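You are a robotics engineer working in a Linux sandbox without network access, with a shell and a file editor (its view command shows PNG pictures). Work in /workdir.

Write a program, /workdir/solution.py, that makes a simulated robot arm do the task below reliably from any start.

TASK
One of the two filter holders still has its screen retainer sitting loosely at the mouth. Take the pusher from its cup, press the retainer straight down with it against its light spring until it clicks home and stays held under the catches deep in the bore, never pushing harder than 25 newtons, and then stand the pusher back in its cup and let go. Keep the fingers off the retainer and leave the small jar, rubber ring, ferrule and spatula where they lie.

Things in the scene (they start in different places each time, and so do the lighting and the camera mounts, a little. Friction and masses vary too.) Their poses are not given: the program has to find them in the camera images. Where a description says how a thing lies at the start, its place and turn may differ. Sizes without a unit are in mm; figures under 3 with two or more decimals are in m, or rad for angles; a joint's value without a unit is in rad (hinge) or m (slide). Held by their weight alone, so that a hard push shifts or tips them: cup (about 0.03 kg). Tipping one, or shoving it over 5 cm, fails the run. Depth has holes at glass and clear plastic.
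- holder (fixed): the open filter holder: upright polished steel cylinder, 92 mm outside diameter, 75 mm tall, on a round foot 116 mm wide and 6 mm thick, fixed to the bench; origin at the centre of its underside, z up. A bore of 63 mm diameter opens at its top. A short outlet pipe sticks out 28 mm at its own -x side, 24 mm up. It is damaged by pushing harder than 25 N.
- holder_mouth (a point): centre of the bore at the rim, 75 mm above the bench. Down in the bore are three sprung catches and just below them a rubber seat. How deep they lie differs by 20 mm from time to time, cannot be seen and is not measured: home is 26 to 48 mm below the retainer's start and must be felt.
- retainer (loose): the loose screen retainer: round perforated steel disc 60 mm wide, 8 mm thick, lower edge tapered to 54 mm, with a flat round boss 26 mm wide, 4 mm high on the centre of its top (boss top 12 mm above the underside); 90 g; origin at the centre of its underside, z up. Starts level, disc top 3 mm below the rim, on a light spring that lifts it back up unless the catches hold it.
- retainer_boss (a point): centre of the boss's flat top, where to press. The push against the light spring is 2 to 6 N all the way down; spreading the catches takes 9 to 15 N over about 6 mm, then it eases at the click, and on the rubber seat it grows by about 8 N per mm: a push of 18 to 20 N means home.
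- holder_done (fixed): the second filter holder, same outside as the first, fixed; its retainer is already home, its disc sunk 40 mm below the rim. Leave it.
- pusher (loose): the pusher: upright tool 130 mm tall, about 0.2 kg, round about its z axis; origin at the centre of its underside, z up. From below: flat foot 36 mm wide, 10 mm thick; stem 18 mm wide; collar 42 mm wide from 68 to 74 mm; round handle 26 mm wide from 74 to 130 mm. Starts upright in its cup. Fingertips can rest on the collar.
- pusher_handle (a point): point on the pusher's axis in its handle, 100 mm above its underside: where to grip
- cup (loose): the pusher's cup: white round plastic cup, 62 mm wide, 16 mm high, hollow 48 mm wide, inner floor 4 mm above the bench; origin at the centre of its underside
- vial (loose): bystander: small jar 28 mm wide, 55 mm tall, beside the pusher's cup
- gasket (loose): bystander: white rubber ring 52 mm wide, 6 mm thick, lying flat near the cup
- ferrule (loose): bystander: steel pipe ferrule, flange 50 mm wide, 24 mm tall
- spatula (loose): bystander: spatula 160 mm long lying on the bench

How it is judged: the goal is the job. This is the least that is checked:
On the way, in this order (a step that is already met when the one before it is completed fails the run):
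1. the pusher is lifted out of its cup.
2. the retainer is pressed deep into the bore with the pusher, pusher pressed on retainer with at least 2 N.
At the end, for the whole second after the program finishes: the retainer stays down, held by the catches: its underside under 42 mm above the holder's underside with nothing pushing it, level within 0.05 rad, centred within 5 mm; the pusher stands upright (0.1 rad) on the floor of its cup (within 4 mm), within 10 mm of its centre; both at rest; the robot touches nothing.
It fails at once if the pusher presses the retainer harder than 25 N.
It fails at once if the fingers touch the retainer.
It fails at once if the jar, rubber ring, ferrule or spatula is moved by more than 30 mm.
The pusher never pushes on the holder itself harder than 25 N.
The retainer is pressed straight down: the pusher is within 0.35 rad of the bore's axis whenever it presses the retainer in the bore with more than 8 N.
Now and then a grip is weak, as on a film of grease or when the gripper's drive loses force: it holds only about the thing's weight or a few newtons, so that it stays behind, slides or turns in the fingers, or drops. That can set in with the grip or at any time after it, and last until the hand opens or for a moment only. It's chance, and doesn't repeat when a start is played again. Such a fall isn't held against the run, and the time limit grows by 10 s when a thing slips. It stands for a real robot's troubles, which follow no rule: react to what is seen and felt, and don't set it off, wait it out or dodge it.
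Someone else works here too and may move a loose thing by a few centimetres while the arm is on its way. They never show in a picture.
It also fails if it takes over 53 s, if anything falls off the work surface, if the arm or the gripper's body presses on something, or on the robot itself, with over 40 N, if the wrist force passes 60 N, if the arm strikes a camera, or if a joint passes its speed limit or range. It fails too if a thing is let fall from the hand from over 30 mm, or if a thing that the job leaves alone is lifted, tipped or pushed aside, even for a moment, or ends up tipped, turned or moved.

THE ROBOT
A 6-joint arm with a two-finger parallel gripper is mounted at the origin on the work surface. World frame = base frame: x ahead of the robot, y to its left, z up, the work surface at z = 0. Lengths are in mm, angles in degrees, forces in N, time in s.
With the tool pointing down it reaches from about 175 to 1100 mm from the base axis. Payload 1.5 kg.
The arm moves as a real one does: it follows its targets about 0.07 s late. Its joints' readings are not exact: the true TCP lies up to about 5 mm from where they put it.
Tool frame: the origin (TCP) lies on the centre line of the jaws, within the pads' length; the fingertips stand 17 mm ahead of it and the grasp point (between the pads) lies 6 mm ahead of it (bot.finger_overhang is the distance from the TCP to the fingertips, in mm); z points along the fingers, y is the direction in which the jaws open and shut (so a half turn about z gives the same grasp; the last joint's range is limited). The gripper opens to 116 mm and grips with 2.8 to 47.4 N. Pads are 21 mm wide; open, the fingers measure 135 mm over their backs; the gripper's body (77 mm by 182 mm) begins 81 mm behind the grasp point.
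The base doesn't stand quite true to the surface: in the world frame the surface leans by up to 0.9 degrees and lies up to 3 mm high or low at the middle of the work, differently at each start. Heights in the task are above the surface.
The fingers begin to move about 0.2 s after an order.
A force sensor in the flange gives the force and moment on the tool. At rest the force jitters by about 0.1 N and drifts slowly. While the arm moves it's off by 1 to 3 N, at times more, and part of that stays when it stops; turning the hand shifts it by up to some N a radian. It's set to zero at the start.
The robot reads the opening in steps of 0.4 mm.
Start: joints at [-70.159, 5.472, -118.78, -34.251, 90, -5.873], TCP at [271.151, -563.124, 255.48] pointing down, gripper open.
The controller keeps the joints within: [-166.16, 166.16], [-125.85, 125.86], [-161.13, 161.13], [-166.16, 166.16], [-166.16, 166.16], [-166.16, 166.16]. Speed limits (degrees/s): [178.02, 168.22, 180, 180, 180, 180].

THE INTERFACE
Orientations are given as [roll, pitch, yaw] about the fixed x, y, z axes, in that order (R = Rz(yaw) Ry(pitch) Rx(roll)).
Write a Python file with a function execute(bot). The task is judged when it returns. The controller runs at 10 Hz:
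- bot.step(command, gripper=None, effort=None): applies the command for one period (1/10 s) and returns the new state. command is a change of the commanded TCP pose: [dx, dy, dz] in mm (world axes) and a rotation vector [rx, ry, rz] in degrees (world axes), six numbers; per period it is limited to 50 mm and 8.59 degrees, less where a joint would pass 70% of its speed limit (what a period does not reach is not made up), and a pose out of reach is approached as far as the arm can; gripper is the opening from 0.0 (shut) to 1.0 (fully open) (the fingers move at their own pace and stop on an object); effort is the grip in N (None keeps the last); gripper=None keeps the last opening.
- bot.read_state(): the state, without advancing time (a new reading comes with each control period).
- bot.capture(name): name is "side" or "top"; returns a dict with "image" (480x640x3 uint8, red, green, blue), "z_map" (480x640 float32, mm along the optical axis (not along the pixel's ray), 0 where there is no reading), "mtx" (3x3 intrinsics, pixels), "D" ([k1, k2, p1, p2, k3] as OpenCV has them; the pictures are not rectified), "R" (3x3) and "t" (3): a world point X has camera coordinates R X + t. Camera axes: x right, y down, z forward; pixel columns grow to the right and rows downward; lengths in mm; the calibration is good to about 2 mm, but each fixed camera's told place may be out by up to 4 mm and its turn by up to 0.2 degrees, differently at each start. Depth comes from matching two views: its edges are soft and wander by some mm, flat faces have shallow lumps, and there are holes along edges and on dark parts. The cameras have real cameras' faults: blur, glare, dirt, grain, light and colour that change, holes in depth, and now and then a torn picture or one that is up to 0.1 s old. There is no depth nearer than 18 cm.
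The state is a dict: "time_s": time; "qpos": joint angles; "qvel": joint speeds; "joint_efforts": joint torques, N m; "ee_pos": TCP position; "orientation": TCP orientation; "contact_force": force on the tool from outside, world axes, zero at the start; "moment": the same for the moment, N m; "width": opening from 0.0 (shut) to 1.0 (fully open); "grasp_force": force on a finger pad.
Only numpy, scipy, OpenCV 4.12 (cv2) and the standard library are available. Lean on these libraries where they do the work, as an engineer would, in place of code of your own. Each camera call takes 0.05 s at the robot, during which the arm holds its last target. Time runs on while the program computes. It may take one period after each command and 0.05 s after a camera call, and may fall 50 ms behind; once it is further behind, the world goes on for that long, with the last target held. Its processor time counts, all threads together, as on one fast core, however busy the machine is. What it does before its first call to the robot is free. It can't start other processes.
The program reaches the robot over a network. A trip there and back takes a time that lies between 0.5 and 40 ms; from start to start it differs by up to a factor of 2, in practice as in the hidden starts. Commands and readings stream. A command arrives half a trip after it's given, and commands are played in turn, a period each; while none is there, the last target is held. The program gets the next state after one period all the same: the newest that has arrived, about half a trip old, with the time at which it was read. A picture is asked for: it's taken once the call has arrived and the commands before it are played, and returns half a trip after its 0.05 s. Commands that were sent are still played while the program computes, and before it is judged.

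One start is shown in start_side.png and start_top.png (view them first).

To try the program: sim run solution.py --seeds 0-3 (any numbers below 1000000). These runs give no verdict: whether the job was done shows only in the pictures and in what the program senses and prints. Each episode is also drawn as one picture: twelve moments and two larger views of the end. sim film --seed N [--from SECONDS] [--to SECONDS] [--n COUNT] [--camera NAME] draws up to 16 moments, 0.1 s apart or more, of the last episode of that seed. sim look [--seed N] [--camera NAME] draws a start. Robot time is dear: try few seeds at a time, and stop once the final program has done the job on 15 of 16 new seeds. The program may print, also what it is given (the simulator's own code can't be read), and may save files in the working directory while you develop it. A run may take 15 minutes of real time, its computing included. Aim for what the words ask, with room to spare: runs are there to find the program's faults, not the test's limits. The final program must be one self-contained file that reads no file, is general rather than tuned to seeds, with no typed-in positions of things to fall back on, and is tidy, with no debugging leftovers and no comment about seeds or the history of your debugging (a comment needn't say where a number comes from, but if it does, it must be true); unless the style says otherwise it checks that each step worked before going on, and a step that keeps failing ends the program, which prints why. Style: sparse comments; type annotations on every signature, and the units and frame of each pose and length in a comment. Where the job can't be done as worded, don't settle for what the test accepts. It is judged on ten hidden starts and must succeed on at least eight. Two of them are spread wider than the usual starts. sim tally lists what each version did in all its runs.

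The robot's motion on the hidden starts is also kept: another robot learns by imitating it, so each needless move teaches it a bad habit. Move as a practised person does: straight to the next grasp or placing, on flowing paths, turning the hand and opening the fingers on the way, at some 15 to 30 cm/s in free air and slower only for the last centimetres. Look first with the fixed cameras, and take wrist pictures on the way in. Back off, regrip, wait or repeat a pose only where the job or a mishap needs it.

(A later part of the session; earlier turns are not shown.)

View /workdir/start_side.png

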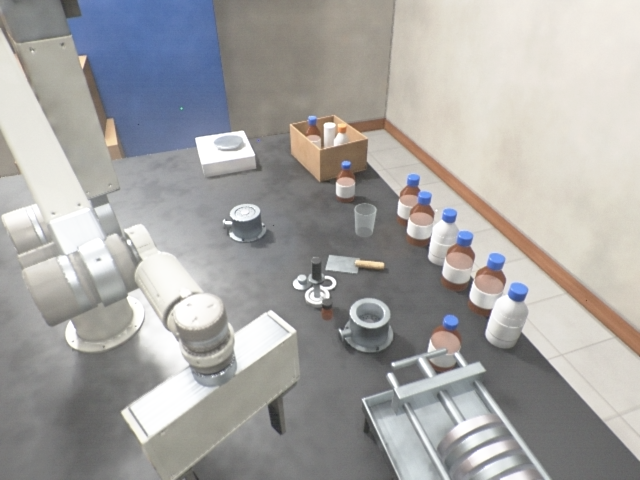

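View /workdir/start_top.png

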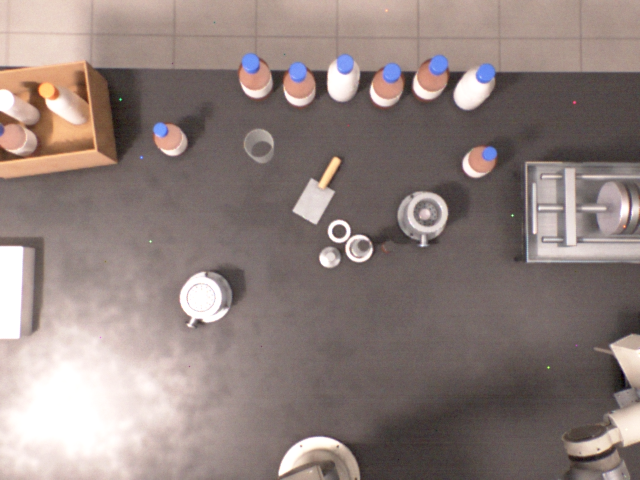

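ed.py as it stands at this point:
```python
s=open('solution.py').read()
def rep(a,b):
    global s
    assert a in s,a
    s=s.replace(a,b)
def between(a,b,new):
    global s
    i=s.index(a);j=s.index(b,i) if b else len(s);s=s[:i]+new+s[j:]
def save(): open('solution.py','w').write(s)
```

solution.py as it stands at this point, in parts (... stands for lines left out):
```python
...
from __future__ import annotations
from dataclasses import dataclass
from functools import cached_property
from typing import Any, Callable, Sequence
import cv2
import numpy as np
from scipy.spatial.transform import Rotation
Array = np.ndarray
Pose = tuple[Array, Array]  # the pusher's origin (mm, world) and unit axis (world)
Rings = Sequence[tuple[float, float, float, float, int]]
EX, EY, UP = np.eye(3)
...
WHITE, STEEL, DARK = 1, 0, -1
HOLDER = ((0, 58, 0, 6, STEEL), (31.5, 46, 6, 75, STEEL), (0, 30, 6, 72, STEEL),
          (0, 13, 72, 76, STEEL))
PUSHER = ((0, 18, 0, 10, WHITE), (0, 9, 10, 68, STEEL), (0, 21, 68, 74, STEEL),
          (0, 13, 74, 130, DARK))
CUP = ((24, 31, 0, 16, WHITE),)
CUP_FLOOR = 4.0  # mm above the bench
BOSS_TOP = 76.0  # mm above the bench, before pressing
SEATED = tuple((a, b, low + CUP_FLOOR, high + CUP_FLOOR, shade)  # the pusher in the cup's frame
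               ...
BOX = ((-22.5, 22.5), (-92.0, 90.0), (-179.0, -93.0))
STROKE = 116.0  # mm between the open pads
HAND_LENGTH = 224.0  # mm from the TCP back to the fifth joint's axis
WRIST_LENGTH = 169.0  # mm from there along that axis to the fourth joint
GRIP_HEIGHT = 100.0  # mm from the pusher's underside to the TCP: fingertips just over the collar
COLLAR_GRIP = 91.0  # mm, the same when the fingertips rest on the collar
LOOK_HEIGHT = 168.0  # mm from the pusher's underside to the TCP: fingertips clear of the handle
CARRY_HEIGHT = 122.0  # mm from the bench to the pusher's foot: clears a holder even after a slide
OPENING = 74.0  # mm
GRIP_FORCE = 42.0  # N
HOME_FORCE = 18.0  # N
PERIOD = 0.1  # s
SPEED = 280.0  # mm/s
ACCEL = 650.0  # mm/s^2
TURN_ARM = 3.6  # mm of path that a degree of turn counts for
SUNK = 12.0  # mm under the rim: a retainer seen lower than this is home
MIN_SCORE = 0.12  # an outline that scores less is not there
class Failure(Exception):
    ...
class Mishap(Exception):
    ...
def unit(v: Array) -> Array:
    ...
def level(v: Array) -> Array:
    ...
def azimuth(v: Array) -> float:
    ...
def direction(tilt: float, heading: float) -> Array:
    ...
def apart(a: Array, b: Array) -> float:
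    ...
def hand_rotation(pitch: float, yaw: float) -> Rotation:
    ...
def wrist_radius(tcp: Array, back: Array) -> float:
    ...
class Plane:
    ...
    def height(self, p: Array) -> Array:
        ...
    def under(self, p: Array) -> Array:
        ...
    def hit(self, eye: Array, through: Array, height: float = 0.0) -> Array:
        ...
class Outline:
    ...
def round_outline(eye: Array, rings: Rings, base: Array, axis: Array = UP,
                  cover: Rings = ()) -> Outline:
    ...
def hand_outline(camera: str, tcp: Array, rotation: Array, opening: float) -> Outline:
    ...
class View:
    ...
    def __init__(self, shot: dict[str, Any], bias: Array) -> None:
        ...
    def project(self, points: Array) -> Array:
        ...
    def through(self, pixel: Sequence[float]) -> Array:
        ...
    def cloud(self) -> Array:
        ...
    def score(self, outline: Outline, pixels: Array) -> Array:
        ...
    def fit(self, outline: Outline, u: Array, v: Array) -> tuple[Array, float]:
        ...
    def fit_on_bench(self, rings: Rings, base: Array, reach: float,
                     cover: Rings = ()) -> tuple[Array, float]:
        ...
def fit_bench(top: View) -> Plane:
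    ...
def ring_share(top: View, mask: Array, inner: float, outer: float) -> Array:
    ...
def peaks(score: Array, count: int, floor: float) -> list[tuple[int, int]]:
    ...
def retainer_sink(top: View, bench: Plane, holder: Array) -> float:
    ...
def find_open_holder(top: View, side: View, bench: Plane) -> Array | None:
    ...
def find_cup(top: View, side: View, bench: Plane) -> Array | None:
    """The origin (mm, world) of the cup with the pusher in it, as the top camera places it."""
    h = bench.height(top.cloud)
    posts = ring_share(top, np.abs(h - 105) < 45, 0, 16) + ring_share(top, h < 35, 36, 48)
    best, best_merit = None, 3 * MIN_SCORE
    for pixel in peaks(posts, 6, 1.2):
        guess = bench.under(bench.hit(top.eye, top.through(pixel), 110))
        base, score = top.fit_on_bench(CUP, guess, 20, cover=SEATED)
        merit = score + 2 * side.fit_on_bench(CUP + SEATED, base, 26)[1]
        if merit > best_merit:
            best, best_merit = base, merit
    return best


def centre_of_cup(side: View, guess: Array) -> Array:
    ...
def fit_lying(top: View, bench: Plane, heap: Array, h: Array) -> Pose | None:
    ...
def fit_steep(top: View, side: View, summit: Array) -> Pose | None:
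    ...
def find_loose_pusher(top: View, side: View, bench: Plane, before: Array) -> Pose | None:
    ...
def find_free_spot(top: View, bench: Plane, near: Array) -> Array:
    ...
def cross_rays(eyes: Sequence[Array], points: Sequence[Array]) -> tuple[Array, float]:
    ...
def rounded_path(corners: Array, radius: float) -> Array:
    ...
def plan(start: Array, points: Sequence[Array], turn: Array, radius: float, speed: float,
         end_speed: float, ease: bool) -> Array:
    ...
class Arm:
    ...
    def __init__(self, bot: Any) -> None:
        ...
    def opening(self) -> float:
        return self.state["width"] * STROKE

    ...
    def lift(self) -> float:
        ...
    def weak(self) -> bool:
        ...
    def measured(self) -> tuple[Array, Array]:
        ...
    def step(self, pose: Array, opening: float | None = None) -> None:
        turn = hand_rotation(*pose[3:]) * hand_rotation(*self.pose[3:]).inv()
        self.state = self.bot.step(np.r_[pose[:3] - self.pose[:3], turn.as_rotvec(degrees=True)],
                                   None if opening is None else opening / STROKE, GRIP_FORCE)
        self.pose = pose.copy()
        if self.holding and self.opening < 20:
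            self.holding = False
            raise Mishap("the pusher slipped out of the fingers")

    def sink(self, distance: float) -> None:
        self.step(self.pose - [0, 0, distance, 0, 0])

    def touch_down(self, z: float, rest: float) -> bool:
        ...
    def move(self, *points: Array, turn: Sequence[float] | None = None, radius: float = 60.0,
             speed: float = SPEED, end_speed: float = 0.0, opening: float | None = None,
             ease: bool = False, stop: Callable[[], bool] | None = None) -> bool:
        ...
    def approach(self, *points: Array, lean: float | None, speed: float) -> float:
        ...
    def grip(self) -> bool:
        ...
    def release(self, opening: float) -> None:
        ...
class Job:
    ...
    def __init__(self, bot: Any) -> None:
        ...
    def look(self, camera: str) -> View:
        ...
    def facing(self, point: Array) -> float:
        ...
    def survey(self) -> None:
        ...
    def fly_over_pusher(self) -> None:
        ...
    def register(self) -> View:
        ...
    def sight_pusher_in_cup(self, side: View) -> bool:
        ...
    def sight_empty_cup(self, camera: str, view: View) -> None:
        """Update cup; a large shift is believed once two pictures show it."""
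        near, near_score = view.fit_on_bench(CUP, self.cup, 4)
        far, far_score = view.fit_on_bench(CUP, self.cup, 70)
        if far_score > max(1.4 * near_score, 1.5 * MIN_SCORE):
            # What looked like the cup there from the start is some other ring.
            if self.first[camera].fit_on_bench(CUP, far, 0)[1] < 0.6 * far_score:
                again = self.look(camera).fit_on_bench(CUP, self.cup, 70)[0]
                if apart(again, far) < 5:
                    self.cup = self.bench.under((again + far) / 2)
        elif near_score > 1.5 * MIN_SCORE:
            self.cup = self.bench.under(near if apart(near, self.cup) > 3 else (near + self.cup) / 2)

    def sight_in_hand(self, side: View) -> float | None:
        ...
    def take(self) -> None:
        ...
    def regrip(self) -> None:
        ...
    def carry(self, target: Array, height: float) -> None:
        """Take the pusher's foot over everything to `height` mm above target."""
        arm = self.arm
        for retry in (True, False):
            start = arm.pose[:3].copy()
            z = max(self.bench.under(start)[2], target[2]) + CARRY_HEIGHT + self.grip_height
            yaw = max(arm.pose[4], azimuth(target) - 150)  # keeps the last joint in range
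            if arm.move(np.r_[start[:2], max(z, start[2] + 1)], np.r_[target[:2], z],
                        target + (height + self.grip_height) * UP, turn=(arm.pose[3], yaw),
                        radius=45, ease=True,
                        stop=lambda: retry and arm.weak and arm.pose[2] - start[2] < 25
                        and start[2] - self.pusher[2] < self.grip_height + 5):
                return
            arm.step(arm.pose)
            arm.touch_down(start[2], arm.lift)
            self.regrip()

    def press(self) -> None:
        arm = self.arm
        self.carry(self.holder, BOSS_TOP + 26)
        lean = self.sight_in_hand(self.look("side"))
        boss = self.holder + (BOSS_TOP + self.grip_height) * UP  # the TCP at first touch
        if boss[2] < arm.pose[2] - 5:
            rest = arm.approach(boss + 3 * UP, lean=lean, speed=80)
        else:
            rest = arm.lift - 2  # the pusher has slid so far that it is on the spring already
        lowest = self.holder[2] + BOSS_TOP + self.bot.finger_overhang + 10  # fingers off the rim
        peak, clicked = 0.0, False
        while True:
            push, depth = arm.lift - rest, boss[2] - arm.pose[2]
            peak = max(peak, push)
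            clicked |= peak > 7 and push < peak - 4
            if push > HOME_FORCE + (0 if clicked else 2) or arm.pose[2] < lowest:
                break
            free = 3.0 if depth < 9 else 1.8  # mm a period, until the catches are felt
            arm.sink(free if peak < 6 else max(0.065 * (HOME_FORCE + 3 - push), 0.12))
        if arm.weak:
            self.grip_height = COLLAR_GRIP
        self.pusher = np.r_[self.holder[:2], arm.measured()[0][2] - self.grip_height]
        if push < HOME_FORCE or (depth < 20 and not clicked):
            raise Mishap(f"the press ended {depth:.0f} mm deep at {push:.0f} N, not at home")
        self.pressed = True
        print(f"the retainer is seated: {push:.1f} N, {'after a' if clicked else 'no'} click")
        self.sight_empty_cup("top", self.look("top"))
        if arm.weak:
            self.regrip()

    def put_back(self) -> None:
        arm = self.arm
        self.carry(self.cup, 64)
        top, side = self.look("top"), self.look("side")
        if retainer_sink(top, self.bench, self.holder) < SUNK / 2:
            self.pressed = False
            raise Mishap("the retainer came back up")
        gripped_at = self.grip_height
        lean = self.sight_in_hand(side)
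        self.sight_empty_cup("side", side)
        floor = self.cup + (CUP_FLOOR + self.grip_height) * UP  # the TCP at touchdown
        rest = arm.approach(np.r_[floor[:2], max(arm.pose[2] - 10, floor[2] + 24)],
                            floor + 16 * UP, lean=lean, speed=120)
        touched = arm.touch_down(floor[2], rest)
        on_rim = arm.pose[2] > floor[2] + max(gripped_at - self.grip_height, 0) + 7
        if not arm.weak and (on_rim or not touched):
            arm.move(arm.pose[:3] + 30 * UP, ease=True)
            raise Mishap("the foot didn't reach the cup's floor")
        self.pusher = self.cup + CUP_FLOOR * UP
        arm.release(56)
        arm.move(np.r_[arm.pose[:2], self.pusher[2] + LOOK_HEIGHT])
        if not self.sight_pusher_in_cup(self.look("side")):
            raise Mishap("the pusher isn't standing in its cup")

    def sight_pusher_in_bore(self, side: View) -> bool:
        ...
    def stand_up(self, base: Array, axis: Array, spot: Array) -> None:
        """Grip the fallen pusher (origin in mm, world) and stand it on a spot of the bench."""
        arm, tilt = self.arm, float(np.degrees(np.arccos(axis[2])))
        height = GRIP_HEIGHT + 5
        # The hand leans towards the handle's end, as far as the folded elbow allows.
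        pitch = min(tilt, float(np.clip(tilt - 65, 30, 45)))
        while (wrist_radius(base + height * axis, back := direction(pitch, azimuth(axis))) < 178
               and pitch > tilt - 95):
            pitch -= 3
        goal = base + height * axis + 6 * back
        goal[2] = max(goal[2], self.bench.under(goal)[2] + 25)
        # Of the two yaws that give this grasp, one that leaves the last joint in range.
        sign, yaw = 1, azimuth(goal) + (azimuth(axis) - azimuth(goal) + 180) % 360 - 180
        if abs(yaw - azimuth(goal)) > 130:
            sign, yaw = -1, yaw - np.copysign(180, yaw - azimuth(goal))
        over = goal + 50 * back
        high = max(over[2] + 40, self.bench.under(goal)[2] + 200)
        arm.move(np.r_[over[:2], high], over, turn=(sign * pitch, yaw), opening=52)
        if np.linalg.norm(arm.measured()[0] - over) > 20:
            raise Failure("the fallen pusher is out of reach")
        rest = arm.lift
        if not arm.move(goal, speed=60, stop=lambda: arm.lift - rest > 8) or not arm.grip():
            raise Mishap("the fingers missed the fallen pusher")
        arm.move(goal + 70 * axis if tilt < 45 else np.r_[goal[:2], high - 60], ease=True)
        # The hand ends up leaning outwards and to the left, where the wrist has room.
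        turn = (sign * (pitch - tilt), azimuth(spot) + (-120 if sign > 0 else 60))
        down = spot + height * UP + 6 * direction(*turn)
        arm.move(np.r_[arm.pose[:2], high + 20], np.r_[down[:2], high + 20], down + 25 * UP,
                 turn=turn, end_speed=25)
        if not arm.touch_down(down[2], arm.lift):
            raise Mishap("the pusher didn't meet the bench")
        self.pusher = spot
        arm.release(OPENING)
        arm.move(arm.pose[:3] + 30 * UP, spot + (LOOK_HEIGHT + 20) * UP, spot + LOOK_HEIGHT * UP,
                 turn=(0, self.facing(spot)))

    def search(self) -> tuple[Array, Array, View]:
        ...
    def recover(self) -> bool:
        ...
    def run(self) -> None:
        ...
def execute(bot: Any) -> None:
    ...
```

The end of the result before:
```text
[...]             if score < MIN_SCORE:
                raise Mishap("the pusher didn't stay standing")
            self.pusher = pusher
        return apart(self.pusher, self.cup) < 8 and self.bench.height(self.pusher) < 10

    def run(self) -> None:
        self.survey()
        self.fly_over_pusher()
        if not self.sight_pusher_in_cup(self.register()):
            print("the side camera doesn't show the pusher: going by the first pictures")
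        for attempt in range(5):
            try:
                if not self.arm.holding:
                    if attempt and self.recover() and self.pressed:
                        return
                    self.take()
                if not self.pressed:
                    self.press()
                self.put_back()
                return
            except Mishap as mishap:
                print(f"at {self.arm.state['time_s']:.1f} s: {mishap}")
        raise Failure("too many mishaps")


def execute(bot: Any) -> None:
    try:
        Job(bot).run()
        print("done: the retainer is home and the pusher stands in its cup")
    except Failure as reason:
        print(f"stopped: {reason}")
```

```bash
cd /workdir; python3 - <<'E'
from ed import *
rep("            self.cup = self.bench.under(near if apart(near, self.cup) > 3 else (near + self.cup) / 2)",
"            nudged = apart(near, self.cup) > 3\n            self.cup = self.bench.under(near if nudged else (near + self.cup) / 2)")
rep('''        if not arm.touch_down(down[2], arm.lift):
            raise Mishap("the pusher didn't meet the bench")
''','''        arm.touch_down(down[2], arm.lift)
''')
rep("best, best_merit = base, merit\n","best, best_merit = (base if score > MIN_SCORE else guess), merit\n")
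rep('''        return self.state["width"] * STROKE''','''        """The gap between the pads (mm)."""
        return self.state["width"] * STROKE''')
rep('''        turn = hand_rotation(*pose[3:])''','''        """Command a hand pose, and an opening (mm), for one period."""
        turn = hand_rotation(*pose[3:])''')
rep('''        self.step(self.pose - [0, 0, distance''','''        """Go `distance` mm straight down in one period."""
        self.step(self.pose - [0, 0, distance''')
rep('''`height` mm above target."""''','''`height` mm above target (mm, world)."""''')
rep('''    def press(self) -> None:
''','''    def press(self) -> None:
        """Push the retainer down the spring, through the catches and onto its seat."""
''')
rep('''    def put_back(self) -> None:
''','''    def put_back(self) -> None:
        """Check that the retainer stayed down, stand the pusher in its cup and let go."""
''')
save()
E
awk 'length>100' solution.py; grep -n DBG solution.py; sim run solution.py --seeds 200-207 | grep -v printed
```

```text
seed 200: ran (20.74 s, 0.41 s of it while the program computed)
  peaks (forces smoothed over 0.04 s; joint_speed as a share of its limit): {'wrist_N': 15.82, 'joint_speed': 0.31}
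    the retainer is seated: 18.0 N, after a click
    the grip is weak: gripping afresh
    done: the retainer is home and the pusher stands in its cup
seed 201: ran (18.16 s, 0.33 s of it while the program computed)
  peaks (forces smoothed over 0.04 s; joint_speed as a share of its limit): {'wrist_N': 16.35, 'joint_speed': 0.31}
    the retainer is seated: 18.2 N, after a click
    done: the retainer is home and the pusher stands in its cup
seed 202: ran (18.11 s, 0.44 s of it while the program computed)
  peaks (forces smoothed over 0.04 s; joint_speed as a share of its limit): {'wrist_N': 16.32, 'joint_speed': 0.3}
    the retainer is seated: 18.4 N, after a click
    done: the retainer is home and the pusher stands in its cup
seed 203: ran (17.91 s, 0.38 s of it while the program computed)
  peaks (forces smoothed over 0.04 s; joint_speed as a share of its limit): {'wrist_N': 17.12, 'joint_speed': 0.32}
    the retainer is seated: 18.6 N, after a click
    done: the retainer is home and the pusher stands in its cup
seed 204: ran (17.7 s, 0.35 s of it while the program computed)
  peaks (forces smoothed over 0.04 s; joint_speed as a share of its limit): {'wrist_N': 15.94, 'joint_speed': 0.32}
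    the retainer is seated: 18.1 N, after a click
    done: the retainer is home and the pusher stands in its cup
seed 205: ran (18.22 s, 0.29 s of it while the program computed)
  peaks (forces smoothed over 0.04 s; joint_speed as a share of its limit): {'wrist_N': 17.14, 'joint_speed': 0.31}
    the retainer is seated: 18.1 N, after a click
    done: the retainer is home and the pusher stands in its cup
seed 206: ran (17.14 s, 0.39 s of it while the program computed)
  peaks (forces smoothed over 0.04 s; joint_speed as a share of its limit): {'wrist_N': 17.08, 'joint_speed': 0.3}
    the retainer is seated: 18.9 N, after a click
    done: the retainer is home and the pusher stands in its cup
seed 207: ran (18.32 s, 0.38 s of it while the program computed)
  peaks (forces smoothed over 0.04 s; joint_speed as a share of its limit): {'wrist_N': 16.74, 'joint_speed': 0.3}
    the retainer is seated: 18.8 N, after a click
    done: the retainer is home and the pusher stands in its cup
seed 200 drawn, picture: /workdir/pics/film_84_200.png
seed 201 drawn, picture: /workdir/pics/film_84_201.png
seed 202 drawn, picture: /workdir/pics/film_84_202.png
seed 203 drawn, picture: /workdir/pics/film_84_203.png
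seed 204 drawn, picture: /workdir/pics/film_84_204.png
seed 205 drawn, picture: /workdir/pics/film_84_205.png
seed 206 drawn, picture: /workdir/pics/film_84_206.png
seed 207 drawn, picture: /workdir/pics/film_84_207.png
8 run
```

```bash
cd /workdir; sim run solution.py --seeds 208-215 | grep -v 'printed\|drawn'; cat > ends.py <<'E'
import cv2,glob,numpy as np
for name,seeds in(('a',range(200,208)),('b',range(208,216))):
    T=[]
    for s in seeds:
        im=cv2.imread(sorted(glob.glob(f'pics/film_*_{s}.png'))[-1])[675:]
        t=np.hstack([cv2.resize(im[110:370,120:480],None,fx=1.4,fy=1.4),cv2.resize(im[150:380,780:1040],(411,364))]);cv2.putText(t,str(s),(5,20),0,.7,(0,255,255),2);T.append(t)
    cv2.imwrite(f'pics/ends_{name}.png',np.vstack([np.hstack(T[i:i+2]) for i in range(0,8,2)]))
E
python3 ends.py
```

View /workdir/pics/ends_a.png

View /workdir/pics/ends_b.png

```text
seed 208: ran (16.91 s, 0.36 s of it while the program computed)
  peaks (forces smoothed over 0.04 s; joint_speed as a share of its limit): {'wrist_N': 16.55, 'joint_speed': 0.32}
    the retainer is seated: 18.1 N, after a click
    done: the retainer is home and the pusher stands in its cup
seed 209: ran (18.41 s, 0.38 s of it while the program computed)
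  peaks (forces smoothed over 0.04 s; joint_speed as a share of its limit): {'wrist_N': 17.2, 'joint_speed': 0.32}
    the retainer is seated: 18.2 N, after a click
    done: the retainer is home and the pusher stands in its cup
seed 210: ran (19.01 s, 0.29 s of it while the program computed)
  peaks (forces smoothed over 0.04 s; joint_speed as a share of its limit): {'wrist_N': 17.05, 'joint_speed': 0.31}
    the retainer is seated: 18.9 N, after a click
    done: the retainer is home and the pusher stands in its cup
seed 211: ran (18.33 s, 0.32 s of it while the program computed)
  peaks (forces smoothed over 0.04 s; joint_speed as a share of its limit): {'wrist_N': 16.83, 'joint_speed': 0.3}
    the retainer is seated: 18.3 N, after a click
    done: the retainer is home and the pusher stands in its cup
seed 212: ran (17.67 s, 0.42 s of it while the program computed)
  peaks (forces smoothed over 0.04 s; joint_speed as a share of its limit): {'wrist_N': 16.24, 'joint_speed': 0.3}
    the retainer is seated: 18.4 N, after a click
    done: the retainer is home and the pusher stands in its cup
seed 213: ran (17.43 s, 0.38 s of it while the program computed)
  peaks (forces smoothed over 0.04 s; joint_speed as a share of its limit): {'wrist_N': 17.66, 'joint_speed': 0.3}
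    the retainer is seated: 18.2 N, after a click
    done: the retainer is home and the pusher stands in its cup
seed 214: ran (18.77 s, 0.24 s of it while the program computed)
  peaks (forces smoothed over 0.04 s; joint_speed as a share of its limit): {'wrist_N': 15.69, 'joint_speed': 0.3}
    the retainer is seated: 18.1 N, after a click
    done: the retainer is home and the pusher stands in its cup
seed 215: ran (17.8 s, 0.38 s of it while the program computed)
  peaks (forces smoothed over 0.04 s; joint_speed as a share of its limit): {'wrist_N': 16.06, 'joint_speed': 0.31}
    the retainer is seated: 18.6 N, after a click
    done: the retainer is home and the pusher stands in its cup
8 run
```

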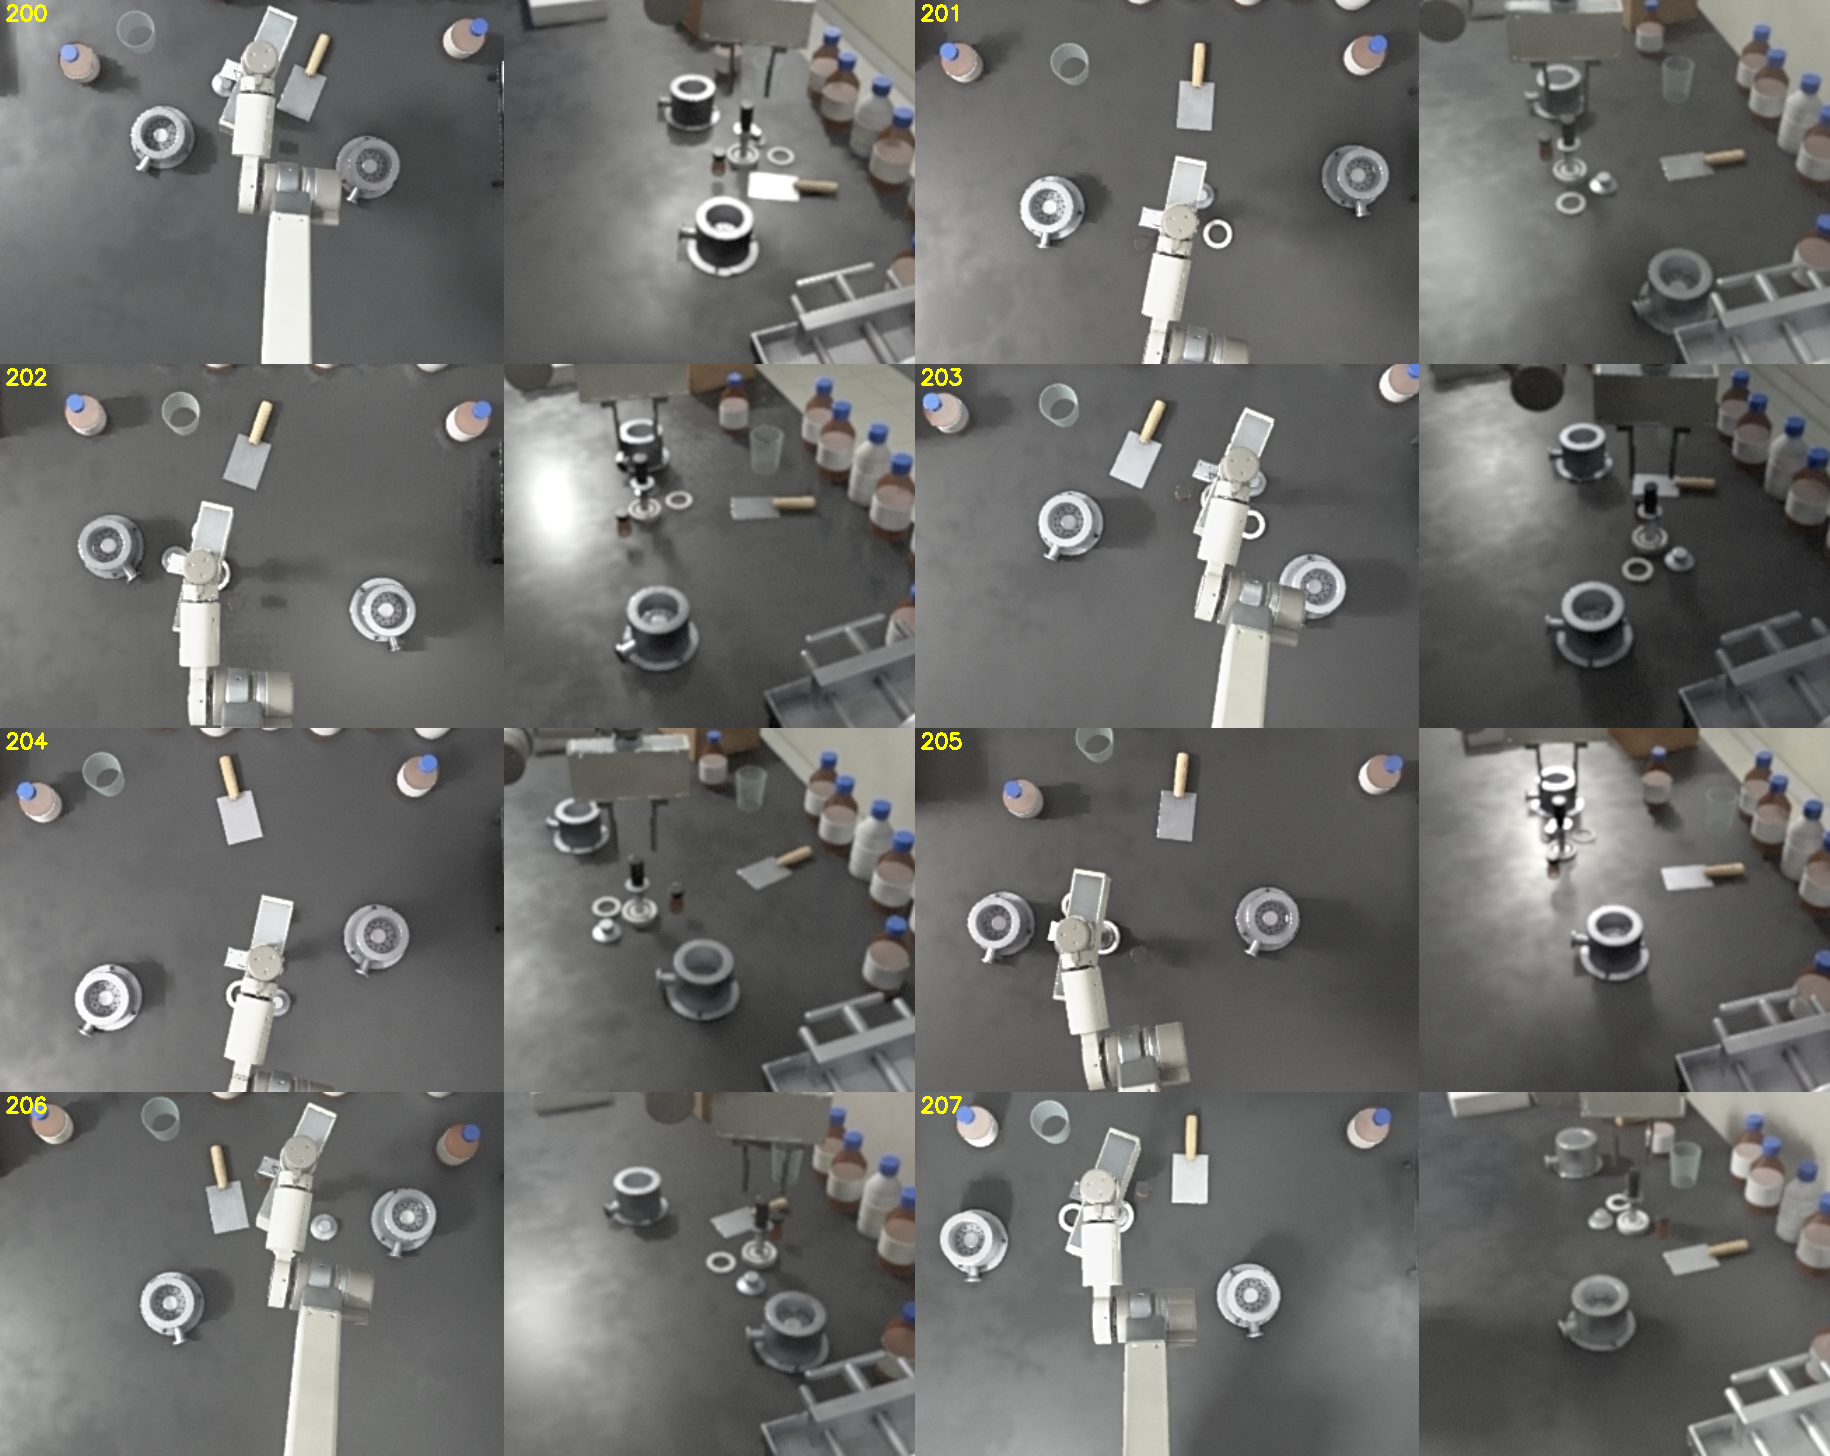

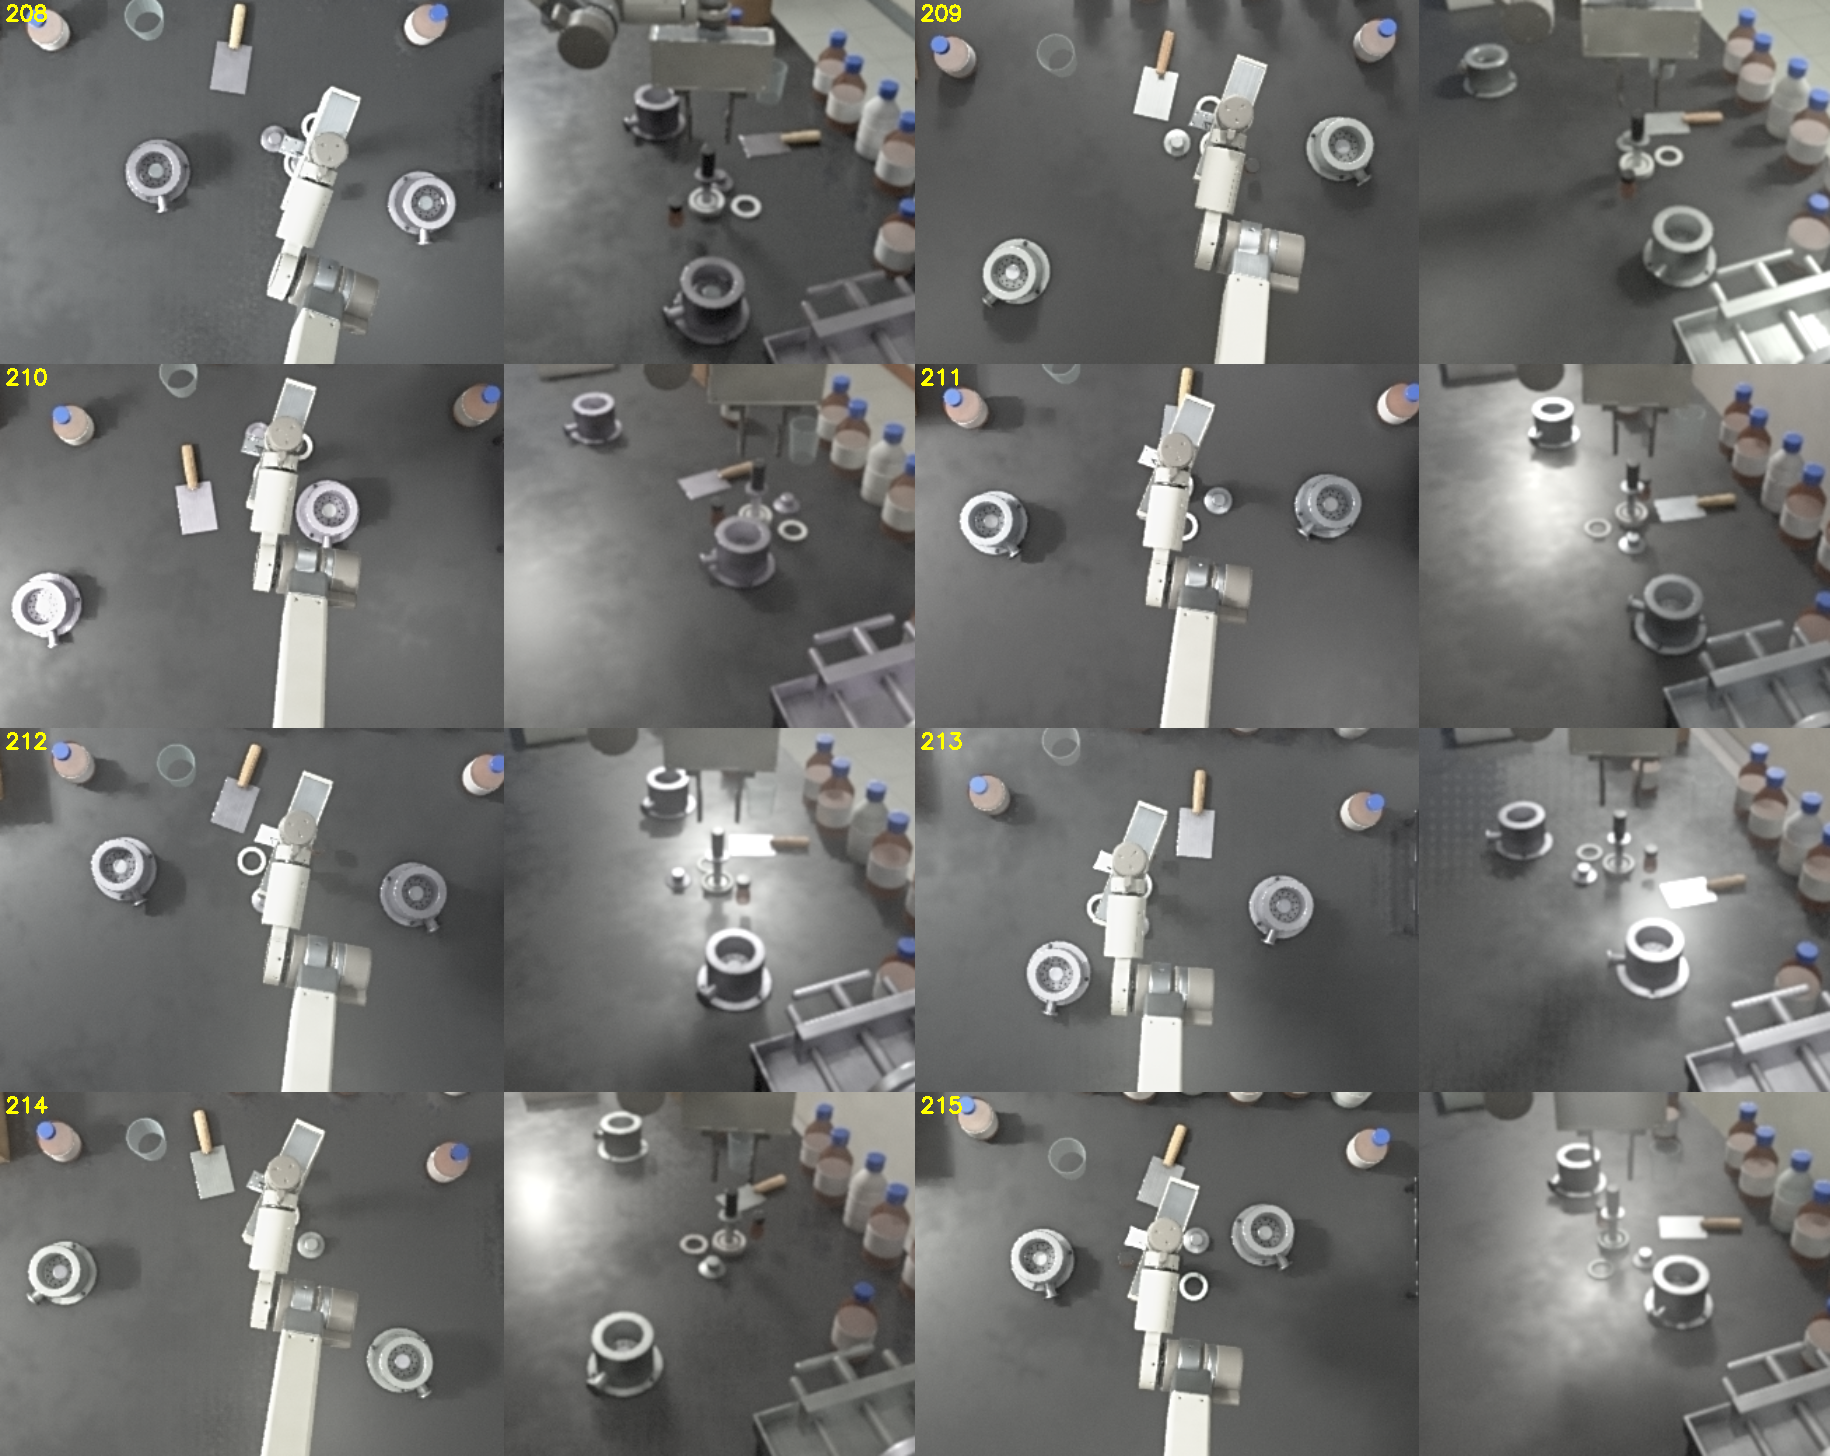

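```bash
cd /workdir; sim tally | tail -6; rm -f dev*.py; python3 - <<'E'
import ast
t=ast.parse(open('/workdir/solution.py').read())
print([f.name for f in ast.walk(t) if isinstance(f,ast.FunctionDef) and (f.returns is None or any(a.annotation is None and a.arg!='self' for a in f.args.args+f.args.kwonlyargs))])
E
grep -niE 'seed|dbg|open\(' solution.py
```

```text
version 12, dev18.py: 1 runs, on seeds 18; peak wrist force 17 N, highest fall 0 mm, largest shift of a thing to be left alone 0 mm
version 13, dev23.py: 1 runs, on seeds 23; peak wrist force 17 N, highest fall 0 mm, largest shift of a thing to be left alone 0 mm
version 14, dev24.py: 1 runs, on seeds 24; peak wrist force 16 N, highest fall 0 mm, largest shift of a thing to be left alone 0 mm
version 15, dev25.py: 1 runs, on seeds 25; peak wrist force 16 N, highest fall 0 mm, largest shift of a thing to be left alone 0 mm
version 16, dev.py: 1 runs, on seeds 14; peak wrist force 21 N, highest fall 79 mm, largest shift of a thing to be left alone 0 mm
version 17, solution.py as it stands: 16 runs, on seeds 200-215; peak wrist force 18 N, highest fall 0 mm, largest shift of a thing to be left alone 0 mm
[]
```

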